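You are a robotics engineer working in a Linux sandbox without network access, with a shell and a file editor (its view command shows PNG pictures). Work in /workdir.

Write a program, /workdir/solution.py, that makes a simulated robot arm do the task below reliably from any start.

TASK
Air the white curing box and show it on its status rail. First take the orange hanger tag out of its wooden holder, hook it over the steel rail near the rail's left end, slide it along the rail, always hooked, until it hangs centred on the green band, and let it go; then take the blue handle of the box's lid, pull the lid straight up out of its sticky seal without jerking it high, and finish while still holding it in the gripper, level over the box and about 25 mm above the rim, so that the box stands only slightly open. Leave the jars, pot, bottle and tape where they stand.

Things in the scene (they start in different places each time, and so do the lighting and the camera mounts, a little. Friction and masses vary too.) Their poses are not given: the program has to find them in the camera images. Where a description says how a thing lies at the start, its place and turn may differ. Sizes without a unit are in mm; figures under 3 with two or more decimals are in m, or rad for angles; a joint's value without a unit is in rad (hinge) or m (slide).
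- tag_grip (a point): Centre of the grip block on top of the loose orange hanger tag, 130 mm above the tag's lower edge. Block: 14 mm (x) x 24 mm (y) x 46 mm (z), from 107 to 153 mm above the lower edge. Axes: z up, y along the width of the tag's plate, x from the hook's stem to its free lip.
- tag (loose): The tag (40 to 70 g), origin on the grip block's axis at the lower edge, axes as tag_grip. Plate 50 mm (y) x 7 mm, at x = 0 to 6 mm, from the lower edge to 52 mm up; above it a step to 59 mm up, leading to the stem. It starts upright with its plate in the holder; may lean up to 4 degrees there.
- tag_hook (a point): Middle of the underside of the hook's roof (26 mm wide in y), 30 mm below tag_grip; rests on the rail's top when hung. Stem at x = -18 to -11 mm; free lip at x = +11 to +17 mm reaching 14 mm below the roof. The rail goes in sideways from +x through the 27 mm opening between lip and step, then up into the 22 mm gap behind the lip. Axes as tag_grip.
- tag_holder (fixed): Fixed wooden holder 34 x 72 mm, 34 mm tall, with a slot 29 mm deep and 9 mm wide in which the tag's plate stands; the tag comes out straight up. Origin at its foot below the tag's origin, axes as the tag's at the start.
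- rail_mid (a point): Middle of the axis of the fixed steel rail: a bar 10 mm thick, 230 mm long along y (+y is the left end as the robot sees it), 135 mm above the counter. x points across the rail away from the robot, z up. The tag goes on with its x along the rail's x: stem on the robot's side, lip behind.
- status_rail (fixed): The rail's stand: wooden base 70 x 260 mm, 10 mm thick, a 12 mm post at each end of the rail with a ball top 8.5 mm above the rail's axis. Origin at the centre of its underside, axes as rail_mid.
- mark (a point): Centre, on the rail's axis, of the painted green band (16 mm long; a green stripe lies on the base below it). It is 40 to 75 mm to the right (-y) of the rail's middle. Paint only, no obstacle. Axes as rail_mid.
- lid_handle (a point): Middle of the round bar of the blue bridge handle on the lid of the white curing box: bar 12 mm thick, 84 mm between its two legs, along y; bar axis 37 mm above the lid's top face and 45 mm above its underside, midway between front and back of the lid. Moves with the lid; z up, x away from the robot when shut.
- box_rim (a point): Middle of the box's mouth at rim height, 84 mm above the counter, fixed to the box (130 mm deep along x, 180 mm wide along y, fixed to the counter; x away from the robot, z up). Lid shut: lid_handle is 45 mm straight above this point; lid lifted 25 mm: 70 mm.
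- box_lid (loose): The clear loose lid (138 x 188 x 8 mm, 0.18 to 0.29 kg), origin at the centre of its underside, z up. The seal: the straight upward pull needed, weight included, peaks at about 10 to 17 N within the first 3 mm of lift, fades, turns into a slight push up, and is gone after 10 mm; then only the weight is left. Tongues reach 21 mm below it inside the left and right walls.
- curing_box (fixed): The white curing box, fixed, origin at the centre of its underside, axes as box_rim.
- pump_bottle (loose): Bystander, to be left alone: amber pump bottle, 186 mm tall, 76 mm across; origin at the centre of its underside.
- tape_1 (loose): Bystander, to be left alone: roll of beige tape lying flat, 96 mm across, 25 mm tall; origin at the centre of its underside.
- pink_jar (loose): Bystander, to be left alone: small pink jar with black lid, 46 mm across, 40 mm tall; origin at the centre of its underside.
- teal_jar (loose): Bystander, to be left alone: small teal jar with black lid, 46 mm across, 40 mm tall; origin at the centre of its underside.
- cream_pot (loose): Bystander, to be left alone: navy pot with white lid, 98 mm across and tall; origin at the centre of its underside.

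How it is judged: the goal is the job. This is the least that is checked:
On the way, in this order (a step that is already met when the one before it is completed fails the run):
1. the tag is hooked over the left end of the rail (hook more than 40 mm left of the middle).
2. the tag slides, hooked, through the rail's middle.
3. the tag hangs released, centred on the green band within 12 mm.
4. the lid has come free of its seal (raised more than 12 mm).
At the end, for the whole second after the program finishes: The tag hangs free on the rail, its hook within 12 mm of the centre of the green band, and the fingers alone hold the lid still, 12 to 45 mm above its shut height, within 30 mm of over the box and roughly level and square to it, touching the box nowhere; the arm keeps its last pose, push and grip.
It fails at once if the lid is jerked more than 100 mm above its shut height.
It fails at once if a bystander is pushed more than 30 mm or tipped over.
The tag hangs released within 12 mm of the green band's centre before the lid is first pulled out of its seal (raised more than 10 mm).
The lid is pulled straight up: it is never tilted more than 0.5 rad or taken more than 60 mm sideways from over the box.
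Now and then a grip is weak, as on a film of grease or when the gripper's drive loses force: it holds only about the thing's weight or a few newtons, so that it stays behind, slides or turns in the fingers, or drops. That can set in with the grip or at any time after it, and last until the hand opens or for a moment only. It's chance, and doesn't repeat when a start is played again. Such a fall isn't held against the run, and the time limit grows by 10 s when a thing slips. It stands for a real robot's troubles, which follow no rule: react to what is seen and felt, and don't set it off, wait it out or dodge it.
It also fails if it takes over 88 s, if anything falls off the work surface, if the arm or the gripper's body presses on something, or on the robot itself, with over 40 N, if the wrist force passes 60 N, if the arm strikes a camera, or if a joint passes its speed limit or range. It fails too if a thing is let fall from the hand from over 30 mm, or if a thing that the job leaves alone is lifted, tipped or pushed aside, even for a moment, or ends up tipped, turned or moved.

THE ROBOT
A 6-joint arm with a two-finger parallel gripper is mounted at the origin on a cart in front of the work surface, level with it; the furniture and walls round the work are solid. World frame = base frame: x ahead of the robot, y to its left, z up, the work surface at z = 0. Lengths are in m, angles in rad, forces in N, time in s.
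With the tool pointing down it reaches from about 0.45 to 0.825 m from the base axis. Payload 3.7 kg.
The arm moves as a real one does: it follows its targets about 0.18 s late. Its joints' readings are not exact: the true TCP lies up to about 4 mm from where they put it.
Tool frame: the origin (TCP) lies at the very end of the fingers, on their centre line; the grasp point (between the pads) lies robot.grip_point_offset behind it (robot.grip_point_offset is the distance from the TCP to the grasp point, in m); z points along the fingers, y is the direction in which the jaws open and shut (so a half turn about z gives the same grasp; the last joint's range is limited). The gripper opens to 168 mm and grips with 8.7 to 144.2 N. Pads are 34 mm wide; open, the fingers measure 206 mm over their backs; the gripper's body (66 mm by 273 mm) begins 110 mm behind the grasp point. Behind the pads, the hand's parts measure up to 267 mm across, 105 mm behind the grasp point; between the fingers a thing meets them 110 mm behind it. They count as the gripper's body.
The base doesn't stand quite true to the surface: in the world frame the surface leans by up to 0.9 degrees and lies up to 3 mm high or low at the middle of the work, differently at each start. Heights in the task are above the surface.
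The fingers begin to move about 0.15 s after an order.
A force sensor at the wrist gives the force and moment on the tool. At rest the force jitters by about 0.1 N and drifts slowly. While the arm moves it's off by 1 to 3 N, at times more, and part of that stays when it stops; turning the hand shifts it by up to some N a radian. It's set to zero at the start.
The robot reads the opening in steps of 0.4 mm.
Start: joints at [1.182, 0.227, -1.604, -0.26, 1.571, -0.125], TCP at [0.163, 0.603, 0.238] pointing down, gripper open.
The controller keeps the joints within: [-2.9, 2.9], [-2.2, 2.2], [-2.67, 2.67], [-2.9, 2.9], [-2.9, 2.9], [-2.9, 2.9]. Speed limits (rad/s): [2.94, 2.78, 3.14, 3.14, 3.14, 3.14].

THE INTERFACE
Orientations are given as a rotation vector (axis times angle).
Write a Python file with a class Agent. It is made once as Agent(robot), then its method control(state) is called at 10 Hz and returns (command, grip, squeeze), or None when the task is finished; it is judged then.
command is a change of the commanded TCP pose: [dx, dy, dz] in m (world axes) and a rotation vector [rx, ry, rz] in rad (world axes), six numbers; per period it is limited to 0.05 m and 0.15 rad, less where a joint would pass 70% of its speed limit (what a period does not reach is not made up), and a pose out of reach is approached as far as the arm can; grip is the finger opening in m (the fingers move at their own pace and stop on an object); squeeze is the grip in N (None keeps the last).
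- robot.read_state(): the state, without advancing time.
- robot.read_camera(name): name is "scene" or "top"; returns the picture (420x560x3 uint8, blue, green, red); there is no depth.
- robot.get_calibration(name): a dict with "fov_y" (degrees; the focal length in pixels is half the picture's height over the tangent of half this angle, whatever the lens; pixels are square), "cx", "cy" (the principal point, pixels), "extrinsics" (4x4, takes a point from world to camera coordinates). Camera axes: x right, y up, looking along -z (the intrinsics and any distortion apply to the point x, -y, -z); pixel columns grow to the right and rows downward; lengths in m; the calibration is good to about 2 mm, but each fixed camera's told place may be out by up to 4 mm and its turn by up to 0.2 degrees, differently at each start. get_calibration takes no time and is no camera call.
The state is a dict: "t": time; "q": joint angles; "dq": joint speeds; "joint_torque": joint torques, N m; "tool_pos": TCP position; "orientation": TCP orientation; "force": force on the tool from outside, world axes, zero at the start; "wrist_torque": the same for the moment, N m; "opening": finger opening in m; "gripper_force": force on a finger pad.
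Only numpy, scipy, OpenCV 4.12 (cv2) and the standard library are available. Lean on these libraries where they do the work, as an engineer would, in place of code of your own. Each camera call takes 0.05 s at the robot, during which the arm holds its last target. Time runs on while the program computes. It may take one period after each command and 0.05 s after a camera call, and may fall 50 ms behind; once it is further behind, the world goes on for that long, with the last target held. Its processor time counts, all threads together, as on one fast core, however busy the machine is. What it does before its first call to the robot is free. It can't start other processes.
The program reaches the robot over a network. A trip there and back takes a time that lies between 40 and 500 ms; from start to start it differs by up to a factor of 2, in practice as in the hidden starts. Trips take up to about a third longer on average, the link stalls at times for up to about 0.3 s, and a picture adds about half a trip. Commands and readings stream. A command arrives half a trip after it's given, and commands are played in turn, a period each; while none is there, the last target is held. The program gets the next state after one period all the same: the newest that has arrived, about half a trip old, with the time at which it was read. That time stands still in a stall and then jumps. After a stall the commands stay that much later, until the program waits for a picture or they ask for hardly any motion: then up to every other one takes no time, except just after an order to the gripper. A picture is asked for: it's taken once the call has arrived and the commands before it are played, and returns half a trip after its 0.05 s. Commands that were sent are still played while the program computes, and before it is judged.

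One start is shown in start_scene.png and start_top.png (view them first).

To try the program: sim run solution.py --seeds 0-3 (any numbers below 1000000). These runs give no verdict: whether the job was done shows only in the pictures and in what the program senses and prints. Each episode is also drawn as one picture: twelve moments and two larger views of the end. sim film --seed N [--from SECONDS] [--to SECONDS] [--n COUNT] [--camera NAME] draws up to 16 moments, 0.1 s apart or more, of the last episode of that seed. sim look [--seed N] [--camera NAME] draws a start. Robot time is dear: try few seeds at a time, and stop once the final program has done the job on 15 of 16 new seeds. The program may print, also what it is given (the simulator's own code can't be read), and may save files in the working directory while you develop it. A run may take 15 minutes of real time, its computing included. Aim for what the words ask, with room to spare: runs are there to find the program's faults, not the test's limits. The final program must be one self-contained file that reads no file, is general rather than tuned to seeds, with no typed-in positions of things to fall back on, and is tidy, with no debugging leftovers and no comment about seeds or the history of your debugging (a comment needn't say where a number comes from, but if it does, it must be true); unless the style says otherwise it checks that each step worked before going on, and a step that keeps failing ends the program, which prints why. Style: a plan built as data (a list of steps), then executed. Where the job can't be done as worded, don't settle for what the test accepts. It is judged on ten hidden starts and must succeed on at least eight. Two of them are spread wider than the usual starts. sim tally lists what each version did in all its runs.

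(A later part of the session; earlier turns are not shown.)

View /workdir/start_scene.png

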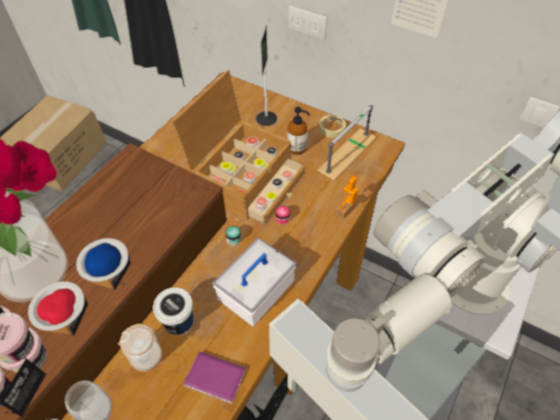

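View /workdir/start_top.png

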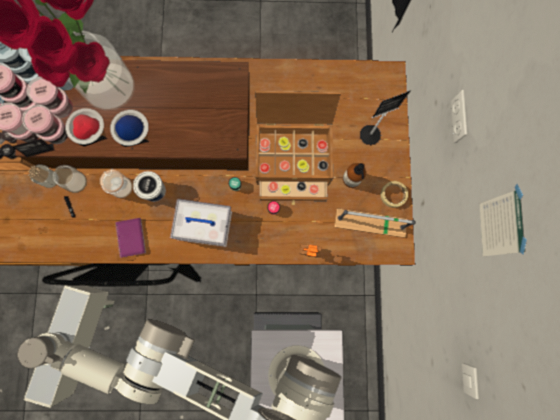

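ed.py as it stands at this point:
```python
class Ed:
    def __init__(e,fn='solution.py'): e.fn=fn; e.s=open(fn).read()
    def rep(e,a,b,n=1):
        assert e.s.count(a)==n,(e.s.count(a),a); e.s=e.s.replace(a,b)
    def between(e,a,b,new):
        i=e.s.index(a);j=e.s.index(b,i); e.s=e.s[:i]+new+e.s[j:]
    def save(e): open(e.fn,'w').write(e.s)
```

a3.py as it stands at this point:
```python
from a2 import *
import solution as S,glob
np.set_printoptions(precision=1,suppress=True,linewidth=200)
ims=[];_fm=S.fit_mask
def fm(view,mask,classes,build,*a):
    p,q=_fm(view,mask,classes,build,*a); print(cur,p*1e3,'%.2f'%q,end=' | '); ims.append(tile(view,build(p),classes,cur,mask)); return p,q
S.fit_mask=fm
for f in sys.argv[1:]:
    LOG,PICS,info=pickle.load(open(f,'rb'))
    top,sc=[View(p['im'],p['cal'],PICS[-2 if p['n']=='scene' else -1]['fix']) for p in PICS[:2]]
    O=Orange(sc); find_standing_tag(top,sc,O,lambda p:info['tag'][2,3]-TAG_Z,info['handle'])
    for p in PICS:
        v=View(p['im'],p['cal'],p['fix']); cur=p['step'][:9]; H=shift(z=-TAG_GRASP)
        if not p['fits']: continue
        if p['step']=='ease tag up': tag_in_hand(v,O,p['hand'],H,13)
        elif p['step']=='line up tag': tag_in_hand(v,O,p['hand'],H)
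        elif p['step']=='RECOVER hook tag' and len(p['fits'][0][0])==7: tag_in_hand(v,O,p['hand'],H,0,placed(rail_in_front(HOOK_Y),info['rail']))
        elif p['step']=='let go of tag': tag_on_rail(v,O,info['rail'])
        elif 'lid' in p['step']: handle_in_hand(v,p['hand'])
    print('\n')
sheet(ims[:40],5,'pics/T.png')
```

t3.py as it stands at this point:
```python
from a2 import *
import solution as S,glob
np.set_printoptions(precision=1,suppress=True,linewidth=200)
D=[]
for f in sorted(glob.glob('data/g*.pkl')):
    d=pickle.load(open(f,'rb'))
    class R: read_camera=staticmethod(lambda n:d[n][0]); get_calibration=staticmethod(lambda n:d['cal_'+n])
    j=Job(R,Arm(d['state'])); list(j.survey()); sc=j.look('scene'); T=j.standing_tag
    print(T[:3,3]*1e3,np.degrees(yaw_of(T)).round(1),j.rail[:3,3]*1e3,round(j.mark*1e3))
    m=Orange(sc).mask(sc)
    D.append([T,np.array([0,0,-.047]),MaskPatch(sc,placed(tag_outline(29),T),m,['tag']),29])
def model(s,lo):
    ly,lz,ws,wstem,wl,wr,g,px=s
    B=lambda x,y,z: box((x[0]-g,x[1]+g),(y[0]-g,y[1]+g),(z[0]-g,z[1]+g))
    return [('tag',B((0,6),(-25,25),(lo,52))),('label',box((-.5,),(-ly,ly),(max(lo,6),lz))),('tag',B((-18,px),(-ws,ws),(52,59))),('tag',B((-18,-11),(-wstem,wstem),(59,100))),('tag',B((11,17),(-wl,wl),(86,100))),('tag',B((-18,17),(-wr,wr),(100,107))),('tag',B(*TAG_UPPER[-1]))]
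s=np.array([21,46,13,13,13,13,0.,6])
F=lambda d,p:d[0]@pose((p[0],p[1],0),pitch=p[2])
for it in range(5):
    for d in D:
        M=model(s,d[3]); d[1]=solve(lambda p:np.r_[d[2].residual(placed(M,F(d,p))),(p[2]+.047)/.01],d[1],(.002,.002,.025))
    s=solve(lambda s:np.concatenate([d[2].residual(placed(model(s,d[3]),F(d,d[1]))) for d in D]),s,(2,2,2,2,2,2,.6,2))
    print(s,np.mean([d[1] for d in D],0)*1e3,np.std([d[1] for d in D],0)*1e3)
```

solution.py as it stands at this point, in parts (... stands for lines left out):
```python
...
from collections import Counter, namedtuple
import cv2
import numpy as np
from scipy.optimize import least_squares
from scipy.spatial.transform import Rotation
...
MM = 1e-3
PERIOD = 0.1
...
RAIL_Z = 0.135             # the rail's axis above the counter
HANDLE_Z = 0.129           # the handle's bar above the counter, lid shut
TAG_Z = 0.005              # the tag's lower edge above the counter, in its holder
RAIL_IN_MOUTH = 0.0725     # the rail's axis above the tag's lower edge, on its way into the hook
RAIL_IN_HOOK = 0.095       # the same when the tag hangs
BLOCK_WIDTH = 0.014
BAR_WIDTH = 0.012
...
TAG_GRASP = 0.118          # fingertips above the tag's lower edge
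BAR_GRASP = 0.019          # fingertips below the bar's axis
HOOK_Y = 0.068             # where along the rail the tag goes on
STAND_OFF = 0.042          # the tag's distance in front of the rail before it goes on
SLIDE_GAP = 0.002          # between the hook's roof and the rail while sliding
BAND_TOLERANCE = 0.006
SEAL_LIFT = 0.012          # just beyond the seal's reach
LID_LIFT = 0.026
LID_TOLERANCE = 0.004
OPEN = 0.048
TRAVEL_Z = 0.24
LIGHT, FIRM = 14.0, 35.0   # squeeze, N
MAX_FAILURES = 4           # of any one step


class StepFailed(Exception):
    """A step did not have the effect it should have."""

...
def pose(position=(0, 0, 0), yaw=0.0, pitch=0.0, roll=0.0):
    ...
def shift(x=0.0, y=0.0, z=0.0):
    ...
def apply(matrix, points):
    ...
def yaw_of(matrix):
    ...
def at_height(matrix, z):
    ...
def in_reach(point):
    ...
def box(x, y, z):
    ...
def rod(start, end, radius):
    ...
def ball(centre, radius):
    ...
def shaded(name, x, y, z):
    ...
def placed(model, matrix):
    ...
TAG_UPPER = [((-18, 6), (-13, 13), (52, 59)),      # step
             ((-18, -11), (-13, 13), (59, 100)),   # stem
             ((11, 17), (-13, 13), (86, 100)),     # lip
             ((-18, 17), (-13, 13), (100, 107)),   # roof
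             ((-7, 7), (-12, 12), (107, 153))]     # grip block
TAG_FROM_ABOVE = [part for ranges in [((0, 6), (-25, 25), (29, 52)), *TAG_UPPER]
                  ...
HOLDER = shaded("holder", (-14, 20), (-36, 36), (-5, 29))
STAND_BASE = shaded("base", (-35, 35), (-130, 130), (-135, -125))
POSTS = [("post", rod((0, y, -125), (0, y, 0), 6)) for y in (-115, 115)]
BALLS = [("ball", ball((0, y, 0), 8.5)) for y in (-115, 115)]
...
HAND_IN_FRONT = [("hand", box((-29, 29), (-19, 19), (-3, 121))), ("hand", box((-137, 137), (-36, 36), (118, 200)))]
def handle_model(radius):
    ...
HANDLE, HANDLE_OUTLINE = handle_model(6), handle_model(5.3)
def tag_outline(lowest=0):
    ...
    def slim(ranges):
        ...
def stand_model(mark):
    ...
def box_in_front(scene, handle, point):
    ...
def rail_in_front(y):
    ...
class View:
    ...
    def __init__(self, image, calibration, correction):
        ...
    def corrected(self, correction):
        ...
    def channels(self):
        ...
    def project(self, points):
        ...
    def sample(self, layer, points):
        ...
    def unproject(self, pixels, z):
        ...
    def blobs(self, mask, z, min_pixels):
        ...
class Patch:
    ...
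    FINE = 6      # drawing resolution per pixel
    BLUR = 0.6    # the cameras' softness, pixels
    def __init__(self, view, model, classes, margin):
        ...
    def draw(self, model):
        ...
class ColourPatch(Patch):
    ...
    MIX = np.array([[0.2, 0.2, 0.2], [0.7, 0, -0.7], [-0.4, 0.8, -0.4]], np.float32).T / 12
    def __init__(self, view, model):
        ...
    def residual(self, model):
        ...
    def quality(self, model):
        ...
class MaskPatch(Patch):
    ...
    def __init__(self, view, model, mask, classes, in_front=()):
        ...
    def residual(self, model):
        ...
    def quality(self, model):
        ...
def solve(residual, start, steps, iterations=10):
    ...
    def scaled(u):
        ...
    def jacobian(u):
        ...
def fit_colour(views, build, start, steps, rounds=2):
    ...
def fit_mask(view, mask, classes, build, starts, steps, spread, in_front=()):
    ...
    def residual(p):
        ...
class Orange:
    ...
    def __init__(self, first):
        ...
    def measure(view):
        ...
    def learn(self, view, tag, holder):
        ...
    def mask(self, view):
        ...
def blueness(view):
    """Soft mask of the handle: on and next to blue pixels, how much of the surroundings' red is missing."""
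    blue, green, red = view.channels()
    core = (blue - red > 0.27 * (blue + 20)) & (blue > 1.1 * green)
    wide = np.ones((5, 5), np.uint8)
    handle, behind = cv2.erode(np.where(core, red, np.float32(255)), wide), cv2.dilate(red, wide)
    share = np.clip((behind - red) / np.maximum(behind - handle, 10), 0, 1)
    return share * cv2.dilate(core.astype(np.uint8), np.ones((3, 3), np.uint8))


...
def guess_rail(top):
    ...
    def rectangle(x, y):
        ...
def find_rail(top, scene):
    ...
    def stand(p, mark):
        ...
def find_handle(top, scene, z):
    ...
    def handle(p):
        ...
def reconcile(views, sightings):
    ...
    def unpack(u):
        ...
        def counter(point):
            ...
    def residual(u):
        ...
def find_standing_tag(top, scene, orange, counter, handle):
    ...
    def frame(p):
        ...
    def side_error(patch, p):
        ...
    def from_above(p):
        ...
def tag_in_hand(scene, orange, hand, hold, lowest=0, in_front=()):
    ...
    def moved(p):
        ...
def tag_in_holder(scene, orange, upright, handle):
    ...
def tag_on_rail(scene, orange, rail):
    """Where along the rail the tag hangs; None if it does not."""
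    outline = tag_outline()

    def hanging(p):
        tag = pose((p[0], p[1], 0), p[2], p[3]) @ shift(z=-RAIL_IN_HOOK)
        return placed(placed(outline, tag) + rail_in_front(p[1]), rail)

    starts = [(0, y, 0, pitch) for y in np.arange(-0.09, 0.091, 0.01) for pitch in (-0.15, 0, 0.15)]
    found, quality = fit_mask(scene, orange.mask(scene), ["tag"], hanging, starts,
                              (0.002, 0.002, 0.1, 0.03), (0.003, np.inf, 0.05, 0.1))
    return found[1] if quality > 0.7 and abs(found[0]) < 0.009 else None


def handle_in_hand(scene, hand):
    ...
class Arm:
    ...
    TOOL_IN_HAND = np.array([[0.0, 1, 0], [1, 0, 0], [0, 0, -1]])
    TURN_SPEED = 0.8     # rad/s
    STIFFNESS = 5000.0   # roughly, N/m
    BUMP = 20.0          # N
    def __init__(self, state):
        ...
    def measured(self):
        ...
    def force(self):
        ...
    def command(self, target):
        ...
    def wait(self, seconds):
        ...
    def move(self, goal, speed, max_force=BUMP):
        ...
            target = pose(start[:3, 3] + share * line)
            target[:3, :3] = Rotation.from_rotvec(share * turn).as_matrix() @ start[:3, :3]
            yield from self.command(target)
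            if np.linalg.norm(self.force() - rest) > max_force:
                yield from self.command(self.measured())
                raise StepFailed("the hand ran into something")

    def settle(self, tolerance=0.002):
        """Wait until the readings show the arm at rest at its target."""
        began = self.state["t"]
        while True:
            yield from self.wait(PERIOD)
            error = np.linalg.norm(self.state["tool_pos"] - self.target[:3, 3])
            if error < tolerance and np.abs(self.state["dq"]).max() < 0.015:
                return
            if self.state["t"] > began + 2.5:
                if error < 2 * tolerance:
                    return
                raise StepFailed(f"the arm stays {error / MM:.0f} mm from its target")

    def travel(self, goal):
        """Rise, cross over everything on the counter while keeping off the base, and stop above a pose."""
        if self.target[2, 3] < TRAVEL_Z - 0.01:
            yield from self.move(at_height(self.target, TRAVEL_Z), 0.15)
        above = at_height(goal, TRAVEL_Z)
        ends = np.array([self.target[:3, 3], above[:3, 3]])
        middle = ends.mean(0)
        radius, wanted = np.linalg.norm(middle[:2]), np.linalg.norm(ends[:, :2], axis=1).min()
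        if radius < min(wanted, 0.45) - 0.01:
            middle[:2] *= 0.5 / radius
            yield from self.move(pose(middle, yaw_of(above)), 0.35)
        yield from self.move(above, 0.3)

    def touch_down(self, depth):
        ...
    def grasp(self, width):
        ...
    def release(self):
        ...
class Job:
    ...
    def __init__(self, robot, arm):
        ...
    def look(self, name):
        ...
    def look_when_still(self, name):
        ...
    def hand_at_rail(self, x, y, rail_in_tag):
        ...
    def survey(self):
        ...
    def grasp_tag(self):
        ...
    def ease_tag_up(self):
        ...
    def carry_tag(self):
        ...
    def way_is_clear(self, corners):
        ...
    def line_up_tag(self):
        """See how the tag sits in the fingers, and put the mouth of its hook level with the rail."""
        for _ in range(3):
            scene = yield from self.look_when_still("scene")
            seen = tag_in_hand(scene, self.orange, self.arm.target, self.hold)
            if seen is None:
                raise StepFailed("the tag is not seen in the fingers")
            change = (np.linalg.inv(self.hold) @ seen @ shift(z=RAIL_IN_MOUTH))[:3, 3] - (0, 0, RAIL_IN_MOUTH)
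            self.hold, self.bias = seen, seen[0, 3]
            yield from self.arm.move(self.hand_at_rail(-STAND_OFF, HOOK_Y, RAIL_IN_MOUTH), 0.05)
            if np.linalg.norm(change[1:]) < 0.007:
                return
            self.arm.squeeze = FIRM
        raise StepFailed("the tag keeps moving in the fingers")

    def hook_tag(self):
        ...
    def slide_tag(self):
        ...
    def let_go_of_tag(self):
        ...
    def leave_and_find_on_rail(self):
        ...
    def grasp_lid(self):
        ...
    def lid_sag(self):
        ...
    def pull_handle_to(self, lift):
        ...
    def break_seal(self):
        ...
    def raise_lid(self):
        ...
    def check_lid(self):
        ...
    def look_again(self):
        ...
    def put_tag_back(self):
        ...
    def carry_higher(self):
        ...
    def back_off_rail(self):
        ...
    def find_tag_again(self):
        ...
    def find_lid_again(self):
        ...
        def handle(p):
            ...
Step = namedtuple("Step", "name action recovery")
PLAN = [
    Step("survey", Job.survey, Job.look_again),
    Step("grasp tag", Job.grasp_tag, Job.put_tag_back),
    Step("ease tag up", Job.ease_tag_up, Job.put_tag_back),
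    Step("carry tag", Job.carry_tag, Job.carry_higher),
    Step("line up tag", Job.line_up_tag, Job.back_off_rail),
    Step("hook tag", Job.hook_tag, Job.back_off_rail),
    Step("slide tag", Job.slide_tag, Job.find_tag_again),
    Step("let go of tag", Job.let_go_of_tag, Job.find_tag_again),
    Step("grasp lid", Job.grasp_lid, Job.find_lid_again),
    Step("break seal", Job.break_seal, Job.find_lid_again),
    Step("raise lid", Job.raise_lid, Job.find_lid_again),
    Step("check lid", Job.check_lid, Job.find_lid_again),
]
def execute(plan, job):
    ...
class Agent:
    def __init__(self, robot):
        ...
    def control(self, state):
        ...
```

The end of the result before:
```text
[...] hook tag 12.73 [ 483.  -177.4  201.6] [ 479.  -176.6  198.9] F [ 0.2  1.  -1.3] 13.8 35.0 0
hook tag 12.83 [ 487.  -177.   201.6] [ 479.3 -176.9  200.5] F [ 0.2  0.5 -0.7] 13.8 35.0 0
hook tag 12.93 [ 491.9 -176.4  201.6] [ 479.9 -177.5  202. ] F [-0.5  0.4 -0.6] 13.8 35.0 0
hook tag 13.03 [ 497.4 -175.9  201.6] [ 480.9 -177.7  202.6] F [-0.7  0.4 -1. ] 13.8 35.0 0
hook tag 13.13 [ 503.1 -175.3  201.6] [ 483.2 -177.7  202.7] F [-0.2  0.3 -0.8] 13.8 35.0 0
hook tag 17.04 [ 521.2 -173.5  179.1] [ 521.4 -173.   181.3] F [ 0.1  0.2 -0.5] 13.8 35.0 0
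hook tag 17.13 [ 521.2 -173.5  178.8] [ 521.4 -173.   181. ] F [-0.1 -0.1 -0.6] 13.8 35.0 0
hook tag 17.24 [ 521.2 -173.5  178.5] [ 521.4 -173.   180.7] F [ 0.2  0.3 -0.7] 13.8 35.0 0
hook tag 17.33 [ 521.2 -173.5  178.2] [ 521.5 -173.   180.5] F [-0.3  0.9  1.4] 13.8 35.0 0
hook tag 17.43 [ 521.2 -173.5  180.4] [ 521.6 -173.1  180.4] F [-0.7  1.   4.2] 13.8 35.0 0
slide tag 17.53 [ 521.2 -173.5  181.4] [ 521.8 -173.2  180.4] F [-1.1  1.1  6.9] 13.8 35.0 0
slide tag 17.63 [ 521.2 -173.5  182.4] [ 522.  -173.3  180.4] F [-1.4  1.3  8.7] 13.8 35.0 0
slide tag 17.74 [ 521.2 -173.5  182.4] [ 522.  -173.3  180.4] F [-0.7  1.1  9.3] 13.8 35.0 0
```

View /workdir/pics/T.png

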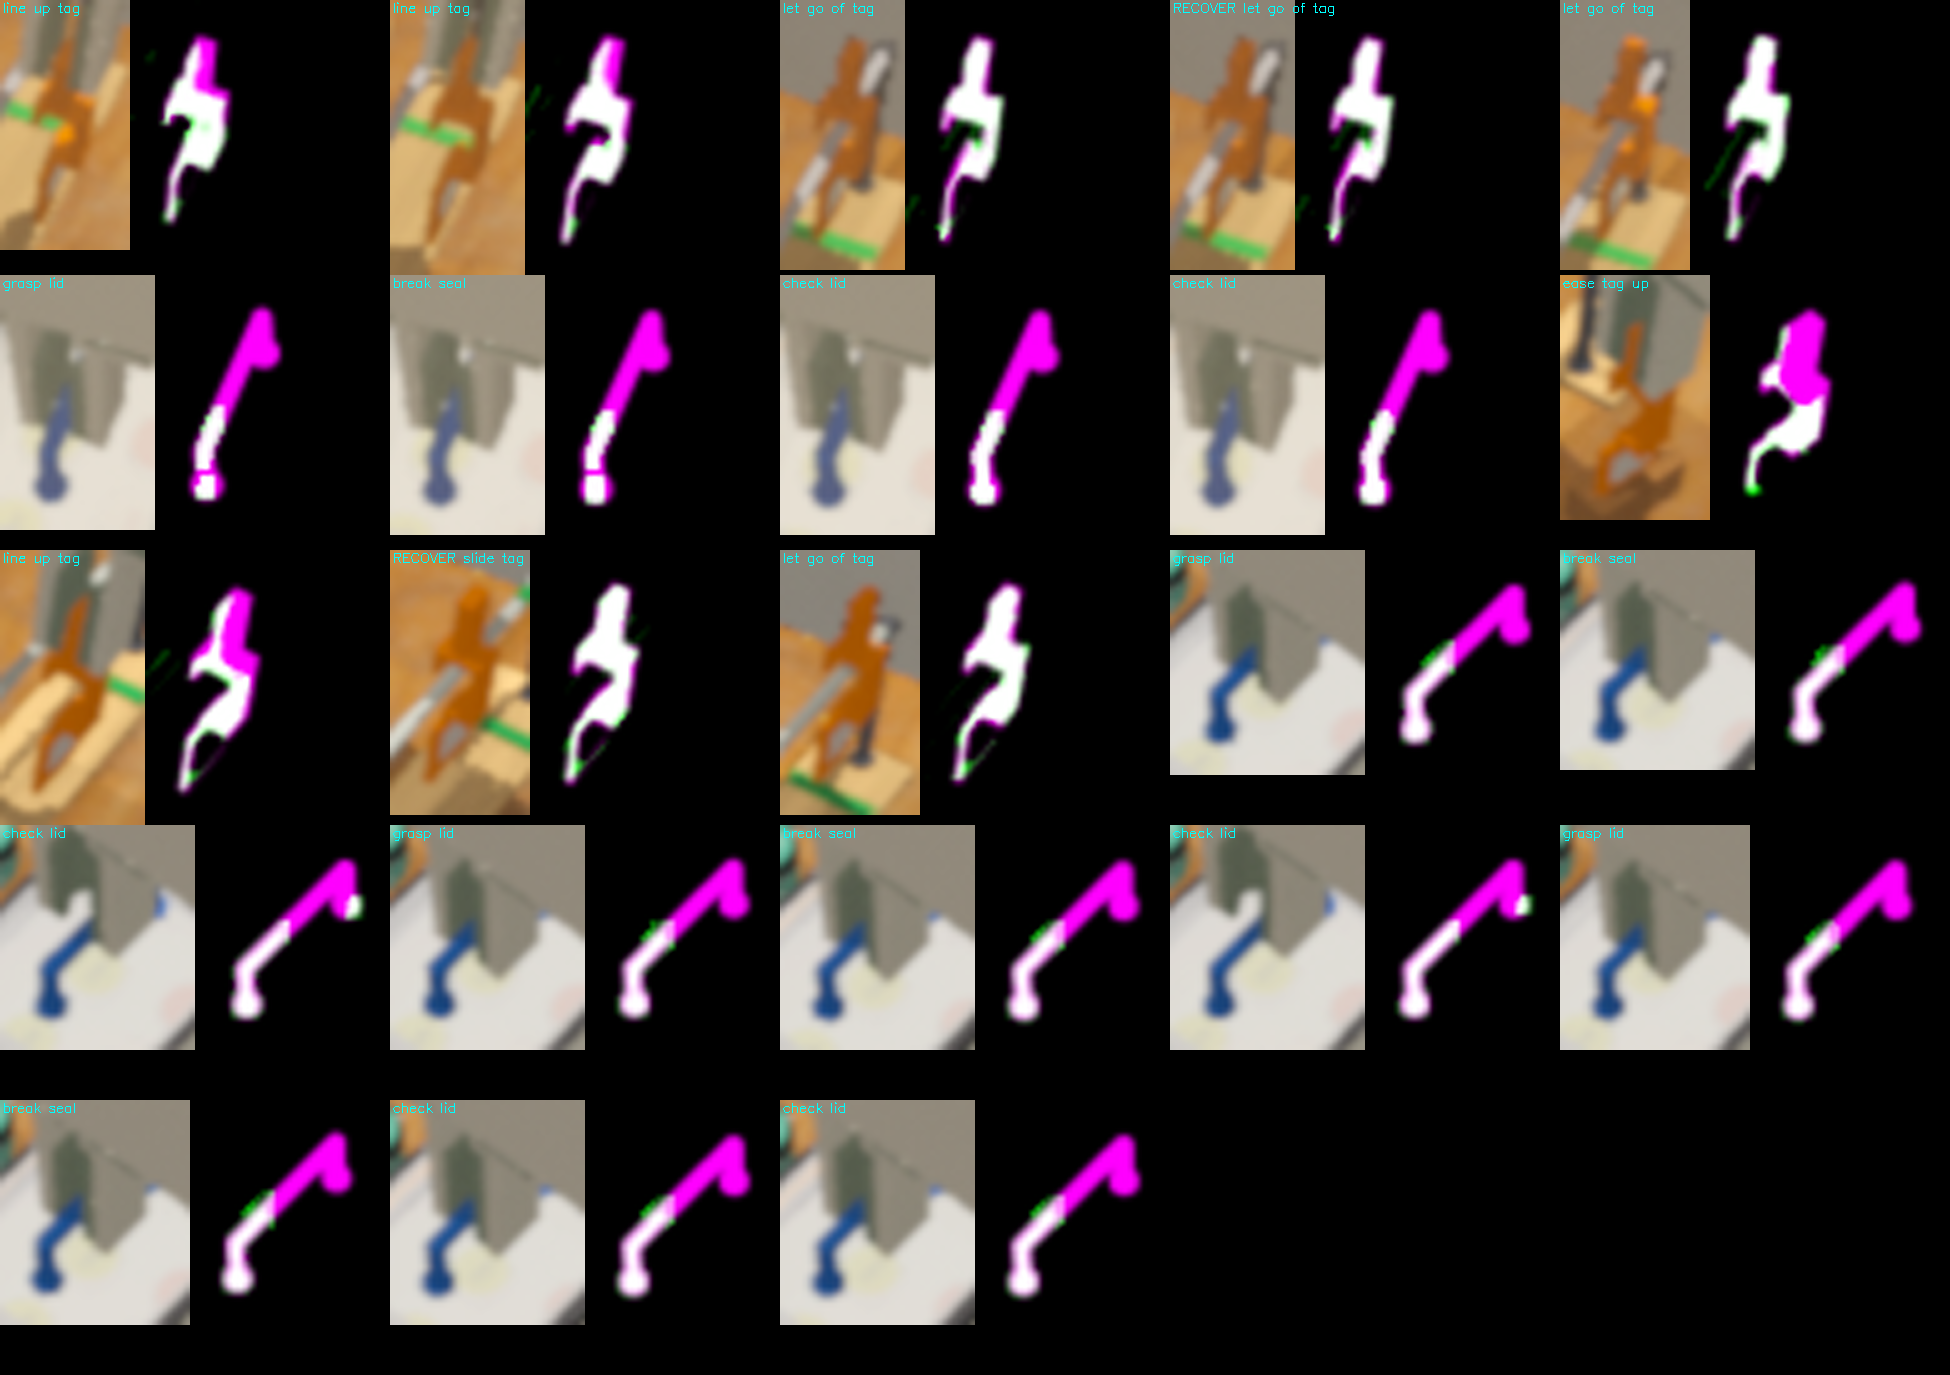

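```bash
cd /workdir; python3 - <<'E'
from ed import *
e=Ed()
e.rep("    core = (blue - red > 0.27 * (blue + 20)) & (blue > 1.1 * green)\n","""    dark = red < 0.7 * cv2.dilate(red, np.ones((11, 11), np.uint8))
    core = dark & (blue - red > 0.17 * (blue + 20)) & (blue > 1.1 * green)
""")
e.rep("next to blue pixels","next to dark blue pixels")
e.between("    def settle(self","    def travel(",'''    def arrives(self):
        """Wait for the readings to show the arm at rest at its target. Whether they do."""
        deadline = self.state["t"] + 2.5
        while self.state["t"] < deadline:
            yield from self.wait(PERIOD)
            error = np.linalg.norm(self.state["tool_pos"] - self.target[:3, 3])
            if error < 0.002 and np.abs(self.state["dq"]).max() < 0.015:
                return True
        return error < 0.004

    def settle(self):
        """Come to rest at the target, making up for any motion that the controller has cut short."""
        if (yield from self.arrives()):
            return
        if np.linalg.norm(self.force()) < 8:
            goal, self.target = self.target, self.measured()
            yield from self.move(goal, 0.04)
            if (yield from self.arrives()):
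                return
        raise StepFailed("the arm does not reach its target")

''')
e.rep("LIGHT, FIRM = 14.0, 35.0","LIGHT, FIRM = 12.0, 35.0")
e.rep("quality > 0.7 and abs(found[0]) < 0.009 else","quality > 0.7 and abs(found[0]) < 0.009 and abs(found[1]) < 0.1 else")
e.between("            change = (np.linalg.inv","        raise StepFailed(\"the tag keeps","""            mouth = (0, 0, RAIL_IN_MOUTH)
            slip = np.linalg.norm((apply(seen, mouth) - apply(self.hold, mouth))[1:])
            self.hold, self.bias = seen, seen[0, 3]
            if slip > 0.004:
                self.arm.squeeze = FIRM
            yield from self.arm.move(self.hand_at_rail(-STAND_OFF, HOOK_Y, RAIL_IN_MOUTH), 0.05)
            if slip < 0.007:
                return
""")
e.save()
E
mv data/r2178{59,61,63,65}* old; python3 a3.py data/r*.pkl old/r2173*.pkl old/r2174*.pkl| grep . | sed 's/.*let go of//'; python3 t3.py | head -18 | paste - -
cat solution.py - > reach.py <<'E'
def probe(j):
    a=j.arm
    yield from a.travel(pose((.45,-.05,.2)))
    for z in(.2,.125):
      for r in (.42,.40,.385,.37):
        yield from a.move(pose((r,-.03,z)),.08); yield from a.wait(1)
        print(r,z,a.state['tool_pos'].round(3),a.state['q'].round(2),a.state['force'].round(1),a.state['joint_torque'].round(0))
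PLAN[:]=[Step('p',probe,Job.look_again)]
E
sim run reach.py --seeds 15
```

```text
ease tag  [-0.6  3.8  8.4] 0.95 | line up t [0.9 6.2 2.3] 0.96 | RECOVER s [-5.1 18.7] 0.00 | 
[458.3  61.    5.4] -0.9 [ 617.8 -281.9  134.1] -69	[549.8 -62.    4.2] 8.8 [ 524.5 -282.5  132.9] -61
[517.6 -88.7   4.8] -18.1 [ 448.6 -256.1  135. ] -47	[477.3  86.1   4.6] 5.6 [ 473.1 -260.5  131.6] -60
[453.4 -83.    6. ] 4.5 [ 583.7 -217.4  136.7] -60	[455.  142.1   5.3] 32.1 [ 456.6 -231.   134.3] -60
[520.1 -28.3   4.9] 16.4 [ 559.5 -221.5  134.4] -50	[488.8 -50.2   4.5] -27.7 [ 508.9 -258.   133.4] -57
[427.1 -20.9   5.4] -17.2 [ 538.6 -282.3  136.2] -60	[522.8 -44.4   4.6] 9.2 [ 488.3 -274.9  135.5] -75
[443.6 -49.    4.8] 6.1 [ 537.7 -259.5  134.1] -54	[521.4 -11.4   4.9] -5.5 [ 579.4 -256.4  136.6] -53
[433.2 -52.    6.1] 19.9 [ 584.4 -272.5  137.8] -72	[438.1 -13.2   5. ] -18.8 [ 502.8 -207.9  135.1] -74
[455.5  33.6   5.1] 25.8 [ 529.4 -240.2  135.3] -54	[448.2 161.1   6.1] -14.7 [ 513.6 -253.9  131.7] -60
[430.7  25.4   4.5] -27.0 [ 542.  -244.7  135. ] -41	[520.   12.6   5. ] -1.7 [ 492.3 -245.9  133.8] -54
seed 15: ran (15.69 s)
  peaks (forces smoothed over 0.04 s; joint_speed as a share of its limit): {'wrist_N': 2.45, 'joint_speed': 0.34}
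  printed:
    0.42 0.2 [ 0.42  -0.03   0.201] [-0.26 -0.38 -2.28 -0.33  1.57 -1.83] [-0.5  0.4  0.1] [ -1. -19.  30. -10.   0.   0.]
    0.4 0.2 [ 0.4  -0.03  0.2 ] [-0.27 -0.46 -2.33 -0.3   1.57 -1.84] [-0.1 -0.1  0.5] [ -4. -12.  30.  -8.   0.  -0.]
    0.385 0.2 [ 0.385 -0.03   0.2  ] [-0.28 -0.52 -2.36 -0.27  1.57 -1.85] [-0.2  0.3  0.2] [-3. -5. 30. -8.  0. -0.]
    0.37 0.2 [ 0.37 -0.03  0.2 ] [-0.29 -0.58 -2.39 -0.23  1.57 -1.86] [-0.4  0.3  0.4] [-3. -4. 30. -8.  0. -0.]
    0.42 0.125 [ 0.42  -0.03   0.126] [-0.26 -0.23 -2.45 -0.65  1.57 -1.83] [-0.8  0.6  0.8] [  3. -13.  26. -10.   0.   0.]
    0.4 0.125 [ 0.4   -0.03   0.125] [-0.27 -0.31 -2.5  -0.62  1.57 -1.84] [-0.1 -0.3  0.6] [ -3. -15.  26.  -8.  -0.  -0.]
    0.385 0.125 [ 0.385 -0.03   0.125] [-0.28 -0.37 -2.54 -0.59  1.57 -1.85] [-0.1 -0.3  0.4] [-3. -9. 27. -8. -0. -0.]
    0.37 0.125 [ 0.37  -0.03   0.125] [-0.29 -0.44 -2.57 -0.56  1.57 -1.86] [-0.6 -0.  -0.1] [-3. -8. 27. -8. -0. -0.]
    Done: the tag hangs on the green band and the lid is held ajar.
seed 15 drawn, picture: /workdir/pics/film_36_15.png
1 run
Traceback (most recent call last):
  File "/workdir/a3.py", line 19, in <module>
    elif 'lid' in p['step']: handle_in_hand(v,p['hand'])
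                             ~~~~~~~~~~~~~~^^^^^^^^^^^^^
  File "/workdir/solution.py", line 532, in handle_in_hand
    raise StepFailed("the handle is not seen in the fingers")
solution.StepFailed: the handle is not seen in the fingers
```

```bash
cd /workdir; sed -i "s/'lid' in p\['step'\]/(' lid' in p['step'] or 'seal' in p['step'])/" a3.py; python3 a3.py data/r*.pkl old/r2173*.pkl | grep . | sed 's/.*let go of//'; awk 'length>118' solution.py; python3 -m pyflakes solution.py 2>&1 | head -3; sed -n '/^def find_standing_tag/,/^class Arm/p;/^class Job/,/^Step/p' solution.py
```

```text
 [  0.5 -74.   42.2  11.5] 0.97 | grasp lid [1.8 1.7] 0.98 | break sea [1.3 1.8] 0.98 | check lid [  1.4 -24.7] 0.98 | grasp lid [1.9 1.5] 0.98 | break sea [2.2 0.8] 0.98 | check lid [  2.2 -24.6] 0.98 | grasp lid [1.3 1.5] 0.98 | break sea [1.5 1.9] 0.98 | check lid [1.5 1.9] 0.98 | check lid [1.6 1.8] 0.98 | 
 [ -0.  -74.5 -13.4 -16.9] 0.97 | grasp lid [ 1.5 -0.2] 0.98 | break sea [ 1.4 -0.5] 0.98 | check lid [  1.2 -25.4] 0.98 | grasp lid [ 1.9 -0.9] 0.98 | break sea [  2.6 -13.6] 0.98 | grasp lid [ 2.5 -1.1] 0.98 | break sea [ 2.5 -1.4] 0.98 | check lid [ -1.1 -13.4] 0.97 | grasp lid [ 2.2 -0.9] 0.98 | break sea [1.2 0.6] 0.98 | check lid [ 2.1 -0.8] 0.98 | check lid [1.  0.1] 0.98 | 
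 [  1.3 -54.8  23.8  50.2] 0.98 | grasp lid [1.6 0.9] 0.98 | break sea [1.7 1.7] 0.98 | check lid [1.7 0.9] 0.99 | check lid [1.7 0.9] 0.99 | 
 [ -0.4 -61.   35.4   5.3] 0.97 | grasp lid [-1.8  2.7] 0.98 | break sea [-2.3  3.5] 0.98 | check lid [-1.9  2.5] 0.98 | check lid [-1.9  2.5] 0.98 | 
 [ -0.9 -53.7 102.7  -8.7] 0.92 | grasp lid [ 1.4 -3. ] 0.99 | check lid [ 1.5 -3.2] 0.99 | check lid [ 1.5 -3.1] 0.99 | 
 [ -0.3 -57.8  69.8 -40.5] 0.97 | grasp lid [-1.2 -5. ] 0.99 | check lid [-1.4 -5. ] 0.99 | check lid [-1.6 -4.1] 0.99 | 
 [  1.2 -50.1  64.1  33.1] 0.98 | grasp lid [ 4.4 -3.3] 0.99 | check lid [ 4.4 -3.1] 0.99 | check lid [ 4.4 -3.1] 0.99 | 
 [  0.2 -56.1  63.3 -26.9] 0.97 | grasp lid [ 3.  -3.7] 0.98 | grasp lid [ 3.6 -4.9] 0.98 | check lid [ 3.6 -4.6] 0.98 | check lid [ 3.6 -4.8] 0.98 | 
def find_standing_tag(top, scene, orange, counter, handle):
    """Pose of the tag as it would stand bolt upright in its holder."""
    outline = tag_outline(29)
    mask = orange.mask(scene)
    joined = cv2.morphologyEx((mask > 0.5).astype(np.uint8), cv2.MORPH_CLOSE, np.ones((5, 5), np.uint8))
    steps = (0.002, 0.002, 0.1, 0.025)
    usual_lean = -0.047

    def frame(p):
        return pose((p[0], p[1], TAG_Z + counter(p)), *p[2:])

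    def side_error(patch, p):
        return np.r_[patch.residual(placed(outline, frame(p))), (p[3] - usual_lean) / 0.015]

    def from_above(p):
        return placed(HOLDER, frame(p[:3])) + placed(TAG_FROM_ABOVE, frame(p))

    fits = []
    for centre, _, length, _ in scene.blobs(joined, 0.092, 90):
        if length < 0.25:
            patch = MaskPatch(scene, placed(outline, frame(centre[:2])), mask, ["tag"],
                              box_in_front(scene, handle, centre))
            for yaw in np.radians([-55, -18, 18, 55]):
                p = solve(lambda p: side_error(patch, p), (*centre[:2], yaw, usual_lean), steps, 8)
                fits.append((patch.quality(placed(outline, frame(p))), p, patch))
    quality, found, side = max(fits, key=lambda fit: fit[0], default=(0, None, None))
    if quality < 0.75:
        raise StepFailed("nothing in the picture looks like the tag in its holder")
    above = ColourPatch(top, from_above(found))
    found = solve(lambda p: np.r_[side_error(side, p), 1.5 * above.residual(from_above(p))], found, steps)
    orange.learn(scene, placed(outline, frame(found)), placed(HOLDER[:1], frame(found[:3])))
    return frame(found[:3])


def tag_in_hand(scene, orange, hand, hold, lowest=0, in_front=()):
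    """The held tag's pose in the hand's frame, given the pose `hold` it had before; None if not seen.

    The fit lets the tag move across the jaws (which stands for the error between camera and arm),
    slide along the fingers, and turn between the pads. The outline tends to fit a few millimetres
    high, so a small rise is discounted.
    """
    outline = tag_outline(lowest)

    def moved(p):
        return pose((p[0], 0, p[1] + 0.015), roll=p[2]) @ shift(z=-0.015) @ hold

    starts = [(0, z, roll) for z in np.arange(-0.03, 0.011, 0.01) for roll in (-0.5, -0.25, 0, 0.25, 0.5)]
    found, quality = fit_mask(scene, orange.mask(scene), ["tag"], lambda p: placed(outline, hand @ moved(p)), starts,
                              (0.002, 0.002, 0.03), (0.01, 0.01, 0.02), [*placed(HAND_IN_FRONT, hand), *in_front])
    found[1] -= np.clip(found[1], 0, 0.005)
    return moved(found) if quality > 0.7 else None


def tag_in_holder(scene, orange, upright, handle):
    """Whether the tag stands in its holder."""
    outline = tag_outline(29)
    found, quality = fit_mask(scene, orange.mask(scene), ["tag"],
                              lambda p: placed(outline, upright @ pose((p[0], p[1], 0), pitch=p[2])),
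                              [(0, 0, -0.05), (0, 0, 0.05)], (0.002, 0.002, 0.025), (0.003, 0.003, 0.05),
                              box_in_front(scene, handle, upright[:3, 3]))
    return quality > 0.8 and np.hypot(*found[:2]) < 0.008


def tag_on_rail(scene, orange, rail):
    """Where along the rail the tag hangs; None if it does not."""
    outline = tag_outline()

    def hanging(p):
        tag = pose((p[0], p[1], 0), p[2], p[3]) @ shift(z=-RAIL_IN_HOOK)
        return placed(placed(outline, tag) + rail_in_front(p[1]), rail)

    starts = [(0, y, 0, pitch) for y in np.arange(-0.09, 0.091, 0.01) for pitch in (-0.15, 0, 0.15)]
    found, quality = fit_mask(scene, orange.mask(scene), ["tag"], hanging, starts,
                              (0.002, 0.002, 0.1, 0.03), (0.003, np.inf, 0.05, 0.1))
    return found[1] if quality > 0.7 and abs(found[0]) < 0.009 and abs(found[1]) < 0.1 else None


def handle_in_hand(scene, hand):
    """The held handle's position in the hand's frame, taken as moving across the jaws and along the fingers."""
    found, quality = fit_mask(scene, blueness(scene), ["foot", "leg", "bar"],
                              lambda p: placed(HANDLE_OUTLINE, hand @ shift(p[0], 0, BAR_GRASP + p[1])),
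                              [(0, z) for z in np.arange(-0.03, 0.011, 0.005)], (0.002, 0.002), (0.01, 0.02),
                              placed(HAND_IN_FRONT, hand))
    if quality < 0.5:
        raise StepFailed("the handle is not seen in the fingers")
    return np.array([found[0], 0, BAR_GRASP + found[1]])


# ---------------------------------------------------------------- moving

class Arm:
class Job:
    """The steps and recoveries of the plan, and what they have learnt about the scene."""

    def __init__(self, robot, arm):
        self.robot, self.arm = robot, arm
        self.corrections = {"top": np.eye(4), "scene": np.eye(4)}
        self.orange = None
        self.counter = None     # its height as a function of place
        self.rail = self.mark = self.standing_tag = self.shut_handle = self.handle = None
        self.hold = None        # the tag's pose in the hand's frame
        self.bar = None         # the handle's position in the hand's frame
        self.bias = 0.0         # how much further along x the camera sees things than the arm feels them
        self.carry_high = False
        self.tag_y = None       # where along the rail the tag is; None until it is hooked

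    def look(self, name):
        return View(self.robot.read_camera(name), self.robot.get_calibration(name), self.corrections[name])

    def look_when_still(self, name):
        yield from self.arm.wait(0.4)
        return self.look(name)

    def hand_at_rail(self, x, y, rail_in_tag):
        """The hand's pose that puts the tag upright at (x, y) of the rail's frame."""
        return self.rail @ shift(x, y, -rail_in_tag) @ np.linalg.inv(self.hold)

    def survey(self):
        self.corrections = {"top": np.eye(4), "scene": np.eye(4)}
        yield from self.arm.wait(PERIOD)
        views = [self.look(name) for name in self.corrections]
        *rails, self.mark = find_rail(*views)
        handles = find_handle(*views, HANDLE_Z)
        sightings = [[(*p[:2], RAIL_Z) for p in rails], [(*p[:2], HANDLE_Z) for p in handles]]
        corrections, self.counter, (rail, handle) = reconcile(views, sightings)
        self.corrections = dict(zip(self.corrections, corrections))
        self.rail = pose(rail, np.mean([p[2] for p in rails]))
        self.shut_handle = self.handle = pose(handle, np.mean([p[2] for p in handles]))
        top, scene = map(View.corrected, views, corrections)
        self.orange = Orange(scene)
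        self.standing_tag = find_standing_tag(top, scene, self.orange, self.counter, self.shut_handle)

    def grasp_tag(self):
        hand = self.standing_tag @ shift(z=TAG_GRASP)
        yield from self.arm.travel(hand)
        yield from self.arm.move(hand, 0.08)
        yield from self.arm.grasp(BLOCK_WIDTH)
        self.hold = shift(z=-TAG_GRASP)

    def ease_tag_up(self):
        """Lift the tag part of the way out of its slot, and see that it comes along."""
        rise = 0.016
        yield from self.arm.move(shift(z=rise) @ self.arm.target, 0.04)
        scene = yield from self.look_when_still("scene")
        seen = tag_in_hand(scene, self.orange, self.arm.target, self.hold, 29 - rise / MM,
                           box_in_front(scene, self.shut_handle, self.standing_tag[:3, 3]))
        if seen is None or seen[2, 3] < self.hold[2, 3] - 0.005:
            raise StepFailed("the tag stays behind in its holder")

    def carry_tag(self):
        """Take the tag to the front of the rail: low and round the left post if that way is clear."""
        start = np.linalg.inv(self.rail) @ self.arm.target
        corners = [(-STAND_OFF, HOOK_Y)]
        if not self.way_is_clear([start[:2, 3], *corners]):
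            corners.insert(0, (-STAND_OFF - 0.005, 0.16))
        height = 0.08
        if self.carry_high or not self.way_is_clear([start[:2, 3], *corners]):
            corners, height = corners[-1:], 0.18
        z = self.counter(self.rail[:3, 3]) + height + TAG_GRASP
        yield from self.arm.move(at_height(self.arm.target, z), 0.1)
        for x, y in corners:
            yield from self.arm.move(at_height(self.rail @ shift(x, y), z), 0.2)
        yield from self.arm.move(self.hand_at_rail(-STAND_OFF, HOOK_Y, RAIL_IN_MOUTH), 0.15)

    def way_is_clear(self, corners):
        """Whether a tag carried low along this line of the rail's frame misses the stand and the box."""
        way = np.vstack([np.linspace(a, b, 30) for a, b in zip(corners, corners[1:])])
        from_rail = np.hypot(way[:, 0], np.maximum(np.abs(way[:, 1]) - 0.115, 0))
        in_box = apply(np.linalg.inv(self.shut_handle) @ self.rail, np.insert(way, 2, 0, axis=1))
        from_box = np.linalg.norm(np.maximum(np.abs(in_box[:, :2]) - (0.069, 0.094), 0), axis=1)
        return min(from_rail.min(), from_box.min()) > 0.04

    def line_up_tag(self):
        """See how the tag sits in the fingers, and put the mouth of its hook level with the rail."""
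        for _ in range(3):
            scene = yield from self.look_when_still("scene")
            seen = tag_in_hand(scene, self.orange, self.arm.target, self.hold)
            if seen is None:
                raise StepFailed("the tag is not seen in the fingers")
            mouth = (0, 0, RAIL_IN_MOUTH)
            slip = np.linalg.norm((apply(seen, mouth) - apply(self.hold, mouth))[1:])
            self.hold, self.bias = seen, seen[0, 3]
            if slip > 0.004:
                self.arm.squeeze = FIRM
            yield from self.arm.move(self.hand_at_rail(-STAND_OFF, HOOK_Y, RAIL_IN_MOUTH), 0.05)
            if slip < 0.007:
                return
        raise StepFailed("the tag keeps moving in the fingers")

    def hook_tag(self):
        yield from self.arm.move(self.hand_at_rail(0, HOOK_Y, RAIL_IN_MOUTH), 0.04, 7)
        yield from self.arm.wait(0.1)
        yield from self.arm.move(self.hand_at_rail(0, HOOK_Y, RAIL_IN_HOOK - 0.006), 0.03, 10)
        if not (yield from self.arm.touch_down(0.014)):
            raise StepFailed("the rail is not felt under the hook")
        self.tag_y = HOOK_Y

    def slide_tag(self):
        """Slide the hooked tag to the band, just clear of the rail, and set it down there."""
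        yield from self.arm.move(shift(z=SLIDE_GAP) @ self.arm.target, 0.02, np.inf)
        yield from self.arm.settle()
        along = (self.mark - self.tag_y) * self.rail[:3, 1]
        yield from self.arm.move(pose(along) @ self.arm.target, 0.045, 12)
        self.tag_y = self.mark
        yield from self.arm.touch_down(SLIDE_GAP + 0.004)

    def let_go_of_tag(self):
        yield from self.arm.wait(0.2)
        self.tag_y = yield from self.leave_and_find_on_rail()
        if self.tag_y is None:
            raise StepFailed("the tag is not seen on the rail")
        if abs(self.tag_y - self.mark) > BAND_TOLERANCE:
            raise StepFailed(f"the tag hangs {(self.tag_y - self.mark) / MM:+.0f} mm from the band")

    def leave_and_find_on_rail(self):
        yield from self.arm.release()
        yield from self.arm.move(at_height(self.arm.target, TRAVEL_Z + 0.02), 0.1, np.inf)
        scene = yield from self.look_when_still("scene")
        return tag_on_rail(scene, self.orange, self.rail)

    def grasp_lid(self):
        hand = shift(-self.bias) @ self.handle @ shift(z=-BAR_GRASP)
        yield from self.arm.travel(hand)
        yield from self.arm.move(hand, 0.08)
        yield from self.arm.grasp(BAR_WIDTH)
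        self.arm.squeeze = FIRM
        scene = yield from self.look_when_still("scene")
        self.bar = handle_in_hand(scene, self.arm.target)

    def lid_sag(self):
        """How far the handle has slid down in the fingers; more than a little is a failure."""
        scene = yield from self.look_when_still("scene")
        sag = self.bar[2] - handle_in_hand(scene, self.arm.target)[2]
        if abs(sag) > LID_TOLERANCE:
            raise StepFailed(f"the handle has slid {sag / MM:.0f} mm in the fingers")
        return sag

    def pull_handle_to(self, lift):
        rise = max(self.shut_handle[2, 3] + lift - self.handle[2, 3], 0)
        yield from self.arm.move(shift(z=rise) @ self.arm.target, 0.01, 35)
        self.handle = shift(z=rise) @ self.handle

    def break_seal(self):
        yield from self.pull_handle_to(SEAL_LIFT)
        yield from self.lid_sag()

    def raise_lid(self):
        """Go on straight up; a lid that lay askew is then set level over the box."""
        yield from self.pull_handle_to(LID_LIFT)
        ajar = shift(z=LID_LIFT) @ self.shut_handle
        yield from self.arm.move(ajar @ np.linalg.inv(self.handle) @ self.arm.target, 0.03)
        yield from self.arm.settle()

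    def check_lid(self):
        """See that the lid has come up with the fingers and is not creeping down in them."""
        before = yield from self.lid_sag()
        after = yield from self.lid_sag()
        if after - before > 0.0012:
            raise StepFailed("the handle creeps down in the fingers")
        yield from self.arm.wait(PERIOD)
        if self.arm.state["gripper_force"] < FIRM / 2:
            raise StepFailed("the grip has lost its force")

    # Recoveries: each returns the name of the step to go on with.

    def look_again(self):
        yield from self.arm.wait(0.3)
        return "survey"

    def put_tag_back(self):
        """Lower the tag into the slot that it has not left, for a fresh grip."""
        if self.arm.held_width:
            z = self.standing_tag[2, 3] + TAG_GRASP + 0.003
            yield from self.arm.move(at_height(self.arm.target, z), 0.03)
            yield from self.arm.wait(0.2)
        return (yield from self.find_tag_again())

    def carry_higher(self):
        if not self.arm.held_width:
            return (yield from self.find_tag_again())
        self.carry_high = True
        return "carry tag"

    def back_off_rail(self):
        """After a failed try at the rail: regrip a tag that is hooked after all, else line it up anew."""
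        if not self.arm.held_width:
            return (yield from self.find_tag_again())
        scene = yield from self.look_when_still("scene")
        seen = tag_in_hand(scene, self.orange, self.arm.target, self.hold,
                           in_front=placed(rail_in_front(HOOK_Y), self.rail))
        if seen is not None:
            self.hold = seen
        x, _, z = apply(np.linalg.inv(self.rail) @ self.arm.target @ self.hold, (0, 0, RAIL_IN_HOOK))
        if abs(x) < 0.007 and abs(z) < 0.01:
            return (yield from self.find_tag_again())
        for stop in (x, -STAND_OFF):
            yield from self.arm.move(self.hand_at_rail(stop, HOOK_Y, RAIL_IN_MOUTH), 0.04)
        return "line up tag"

    def find_tag_again(self):
        """Let go, see where the tag is, and take it up from there."""
        self.tag_y = yield from self.leave_and_find_on_rail()
        if self.tag_y is not None:
            self.hold = shift(self.bias, 0, -TAG_GRASP)
            hand = self.hand_at_rail(0, self.tag_y, RAIL_IN_HOOK)
            yield from self.arm.travel(hand)
            yield from self.arm.move(hand, 0.06)
            yield from self.arm.grasp(BLOCK_WIDTH)
            return "slide tag"
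        if tag_in_holder(self.look("scene"), self.orange, self.standing_tag, self.shut_handle):
            return "grasp tag"
        raise StepFailed("the tag is neither in its holder nor on the rail")

    def find_lid_again(self):
        """Set the lid down, let go, and look from aside at how it lies."""
        if self.arm.held_width:
            z = self.shut_handle[2, 3] - BAR_GRASP + 0.008
            try:
                yield from self.arm.move(at_height(self.arm.target, min(z, self.arm.target[2, 3])), 0.012, 6)
            except StepFailed:
                pass    # it has come to rest, or left the fingers
        yield from self.arm.release()
        aside = pose(self.shut_handle[:3, 3] + (0, -0.24, 0), yaw_of(self.shut_handle))
        yield from self.arm.travel(aside)
        views = [(yield from self.look_when_still("top")), self.look("scene")]
        z = self.shut_handle[2, 3]
        (x, y, yaw), _ = find_handle(*views, z)

        def handle(p):
            return placed(HANDLE, pose(p[:3], *p[3:]))

        found, _ = fit_colour(views, handle, (x, y, z + 0.005, yaw, 0, 0), (0.002,) * 3 + (0.03, 0.06, 0.03), 3)
        tilts = [angle if abs(angle) > 0.06 else 0 for angle in found[4:]]
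        self.handle = pose(found[:3], found[3], *tilts)
        return "grasp lid"


# ---------------------------------------------------------------- the plan

Step = namedtuple("Step", "name action recovery")
```

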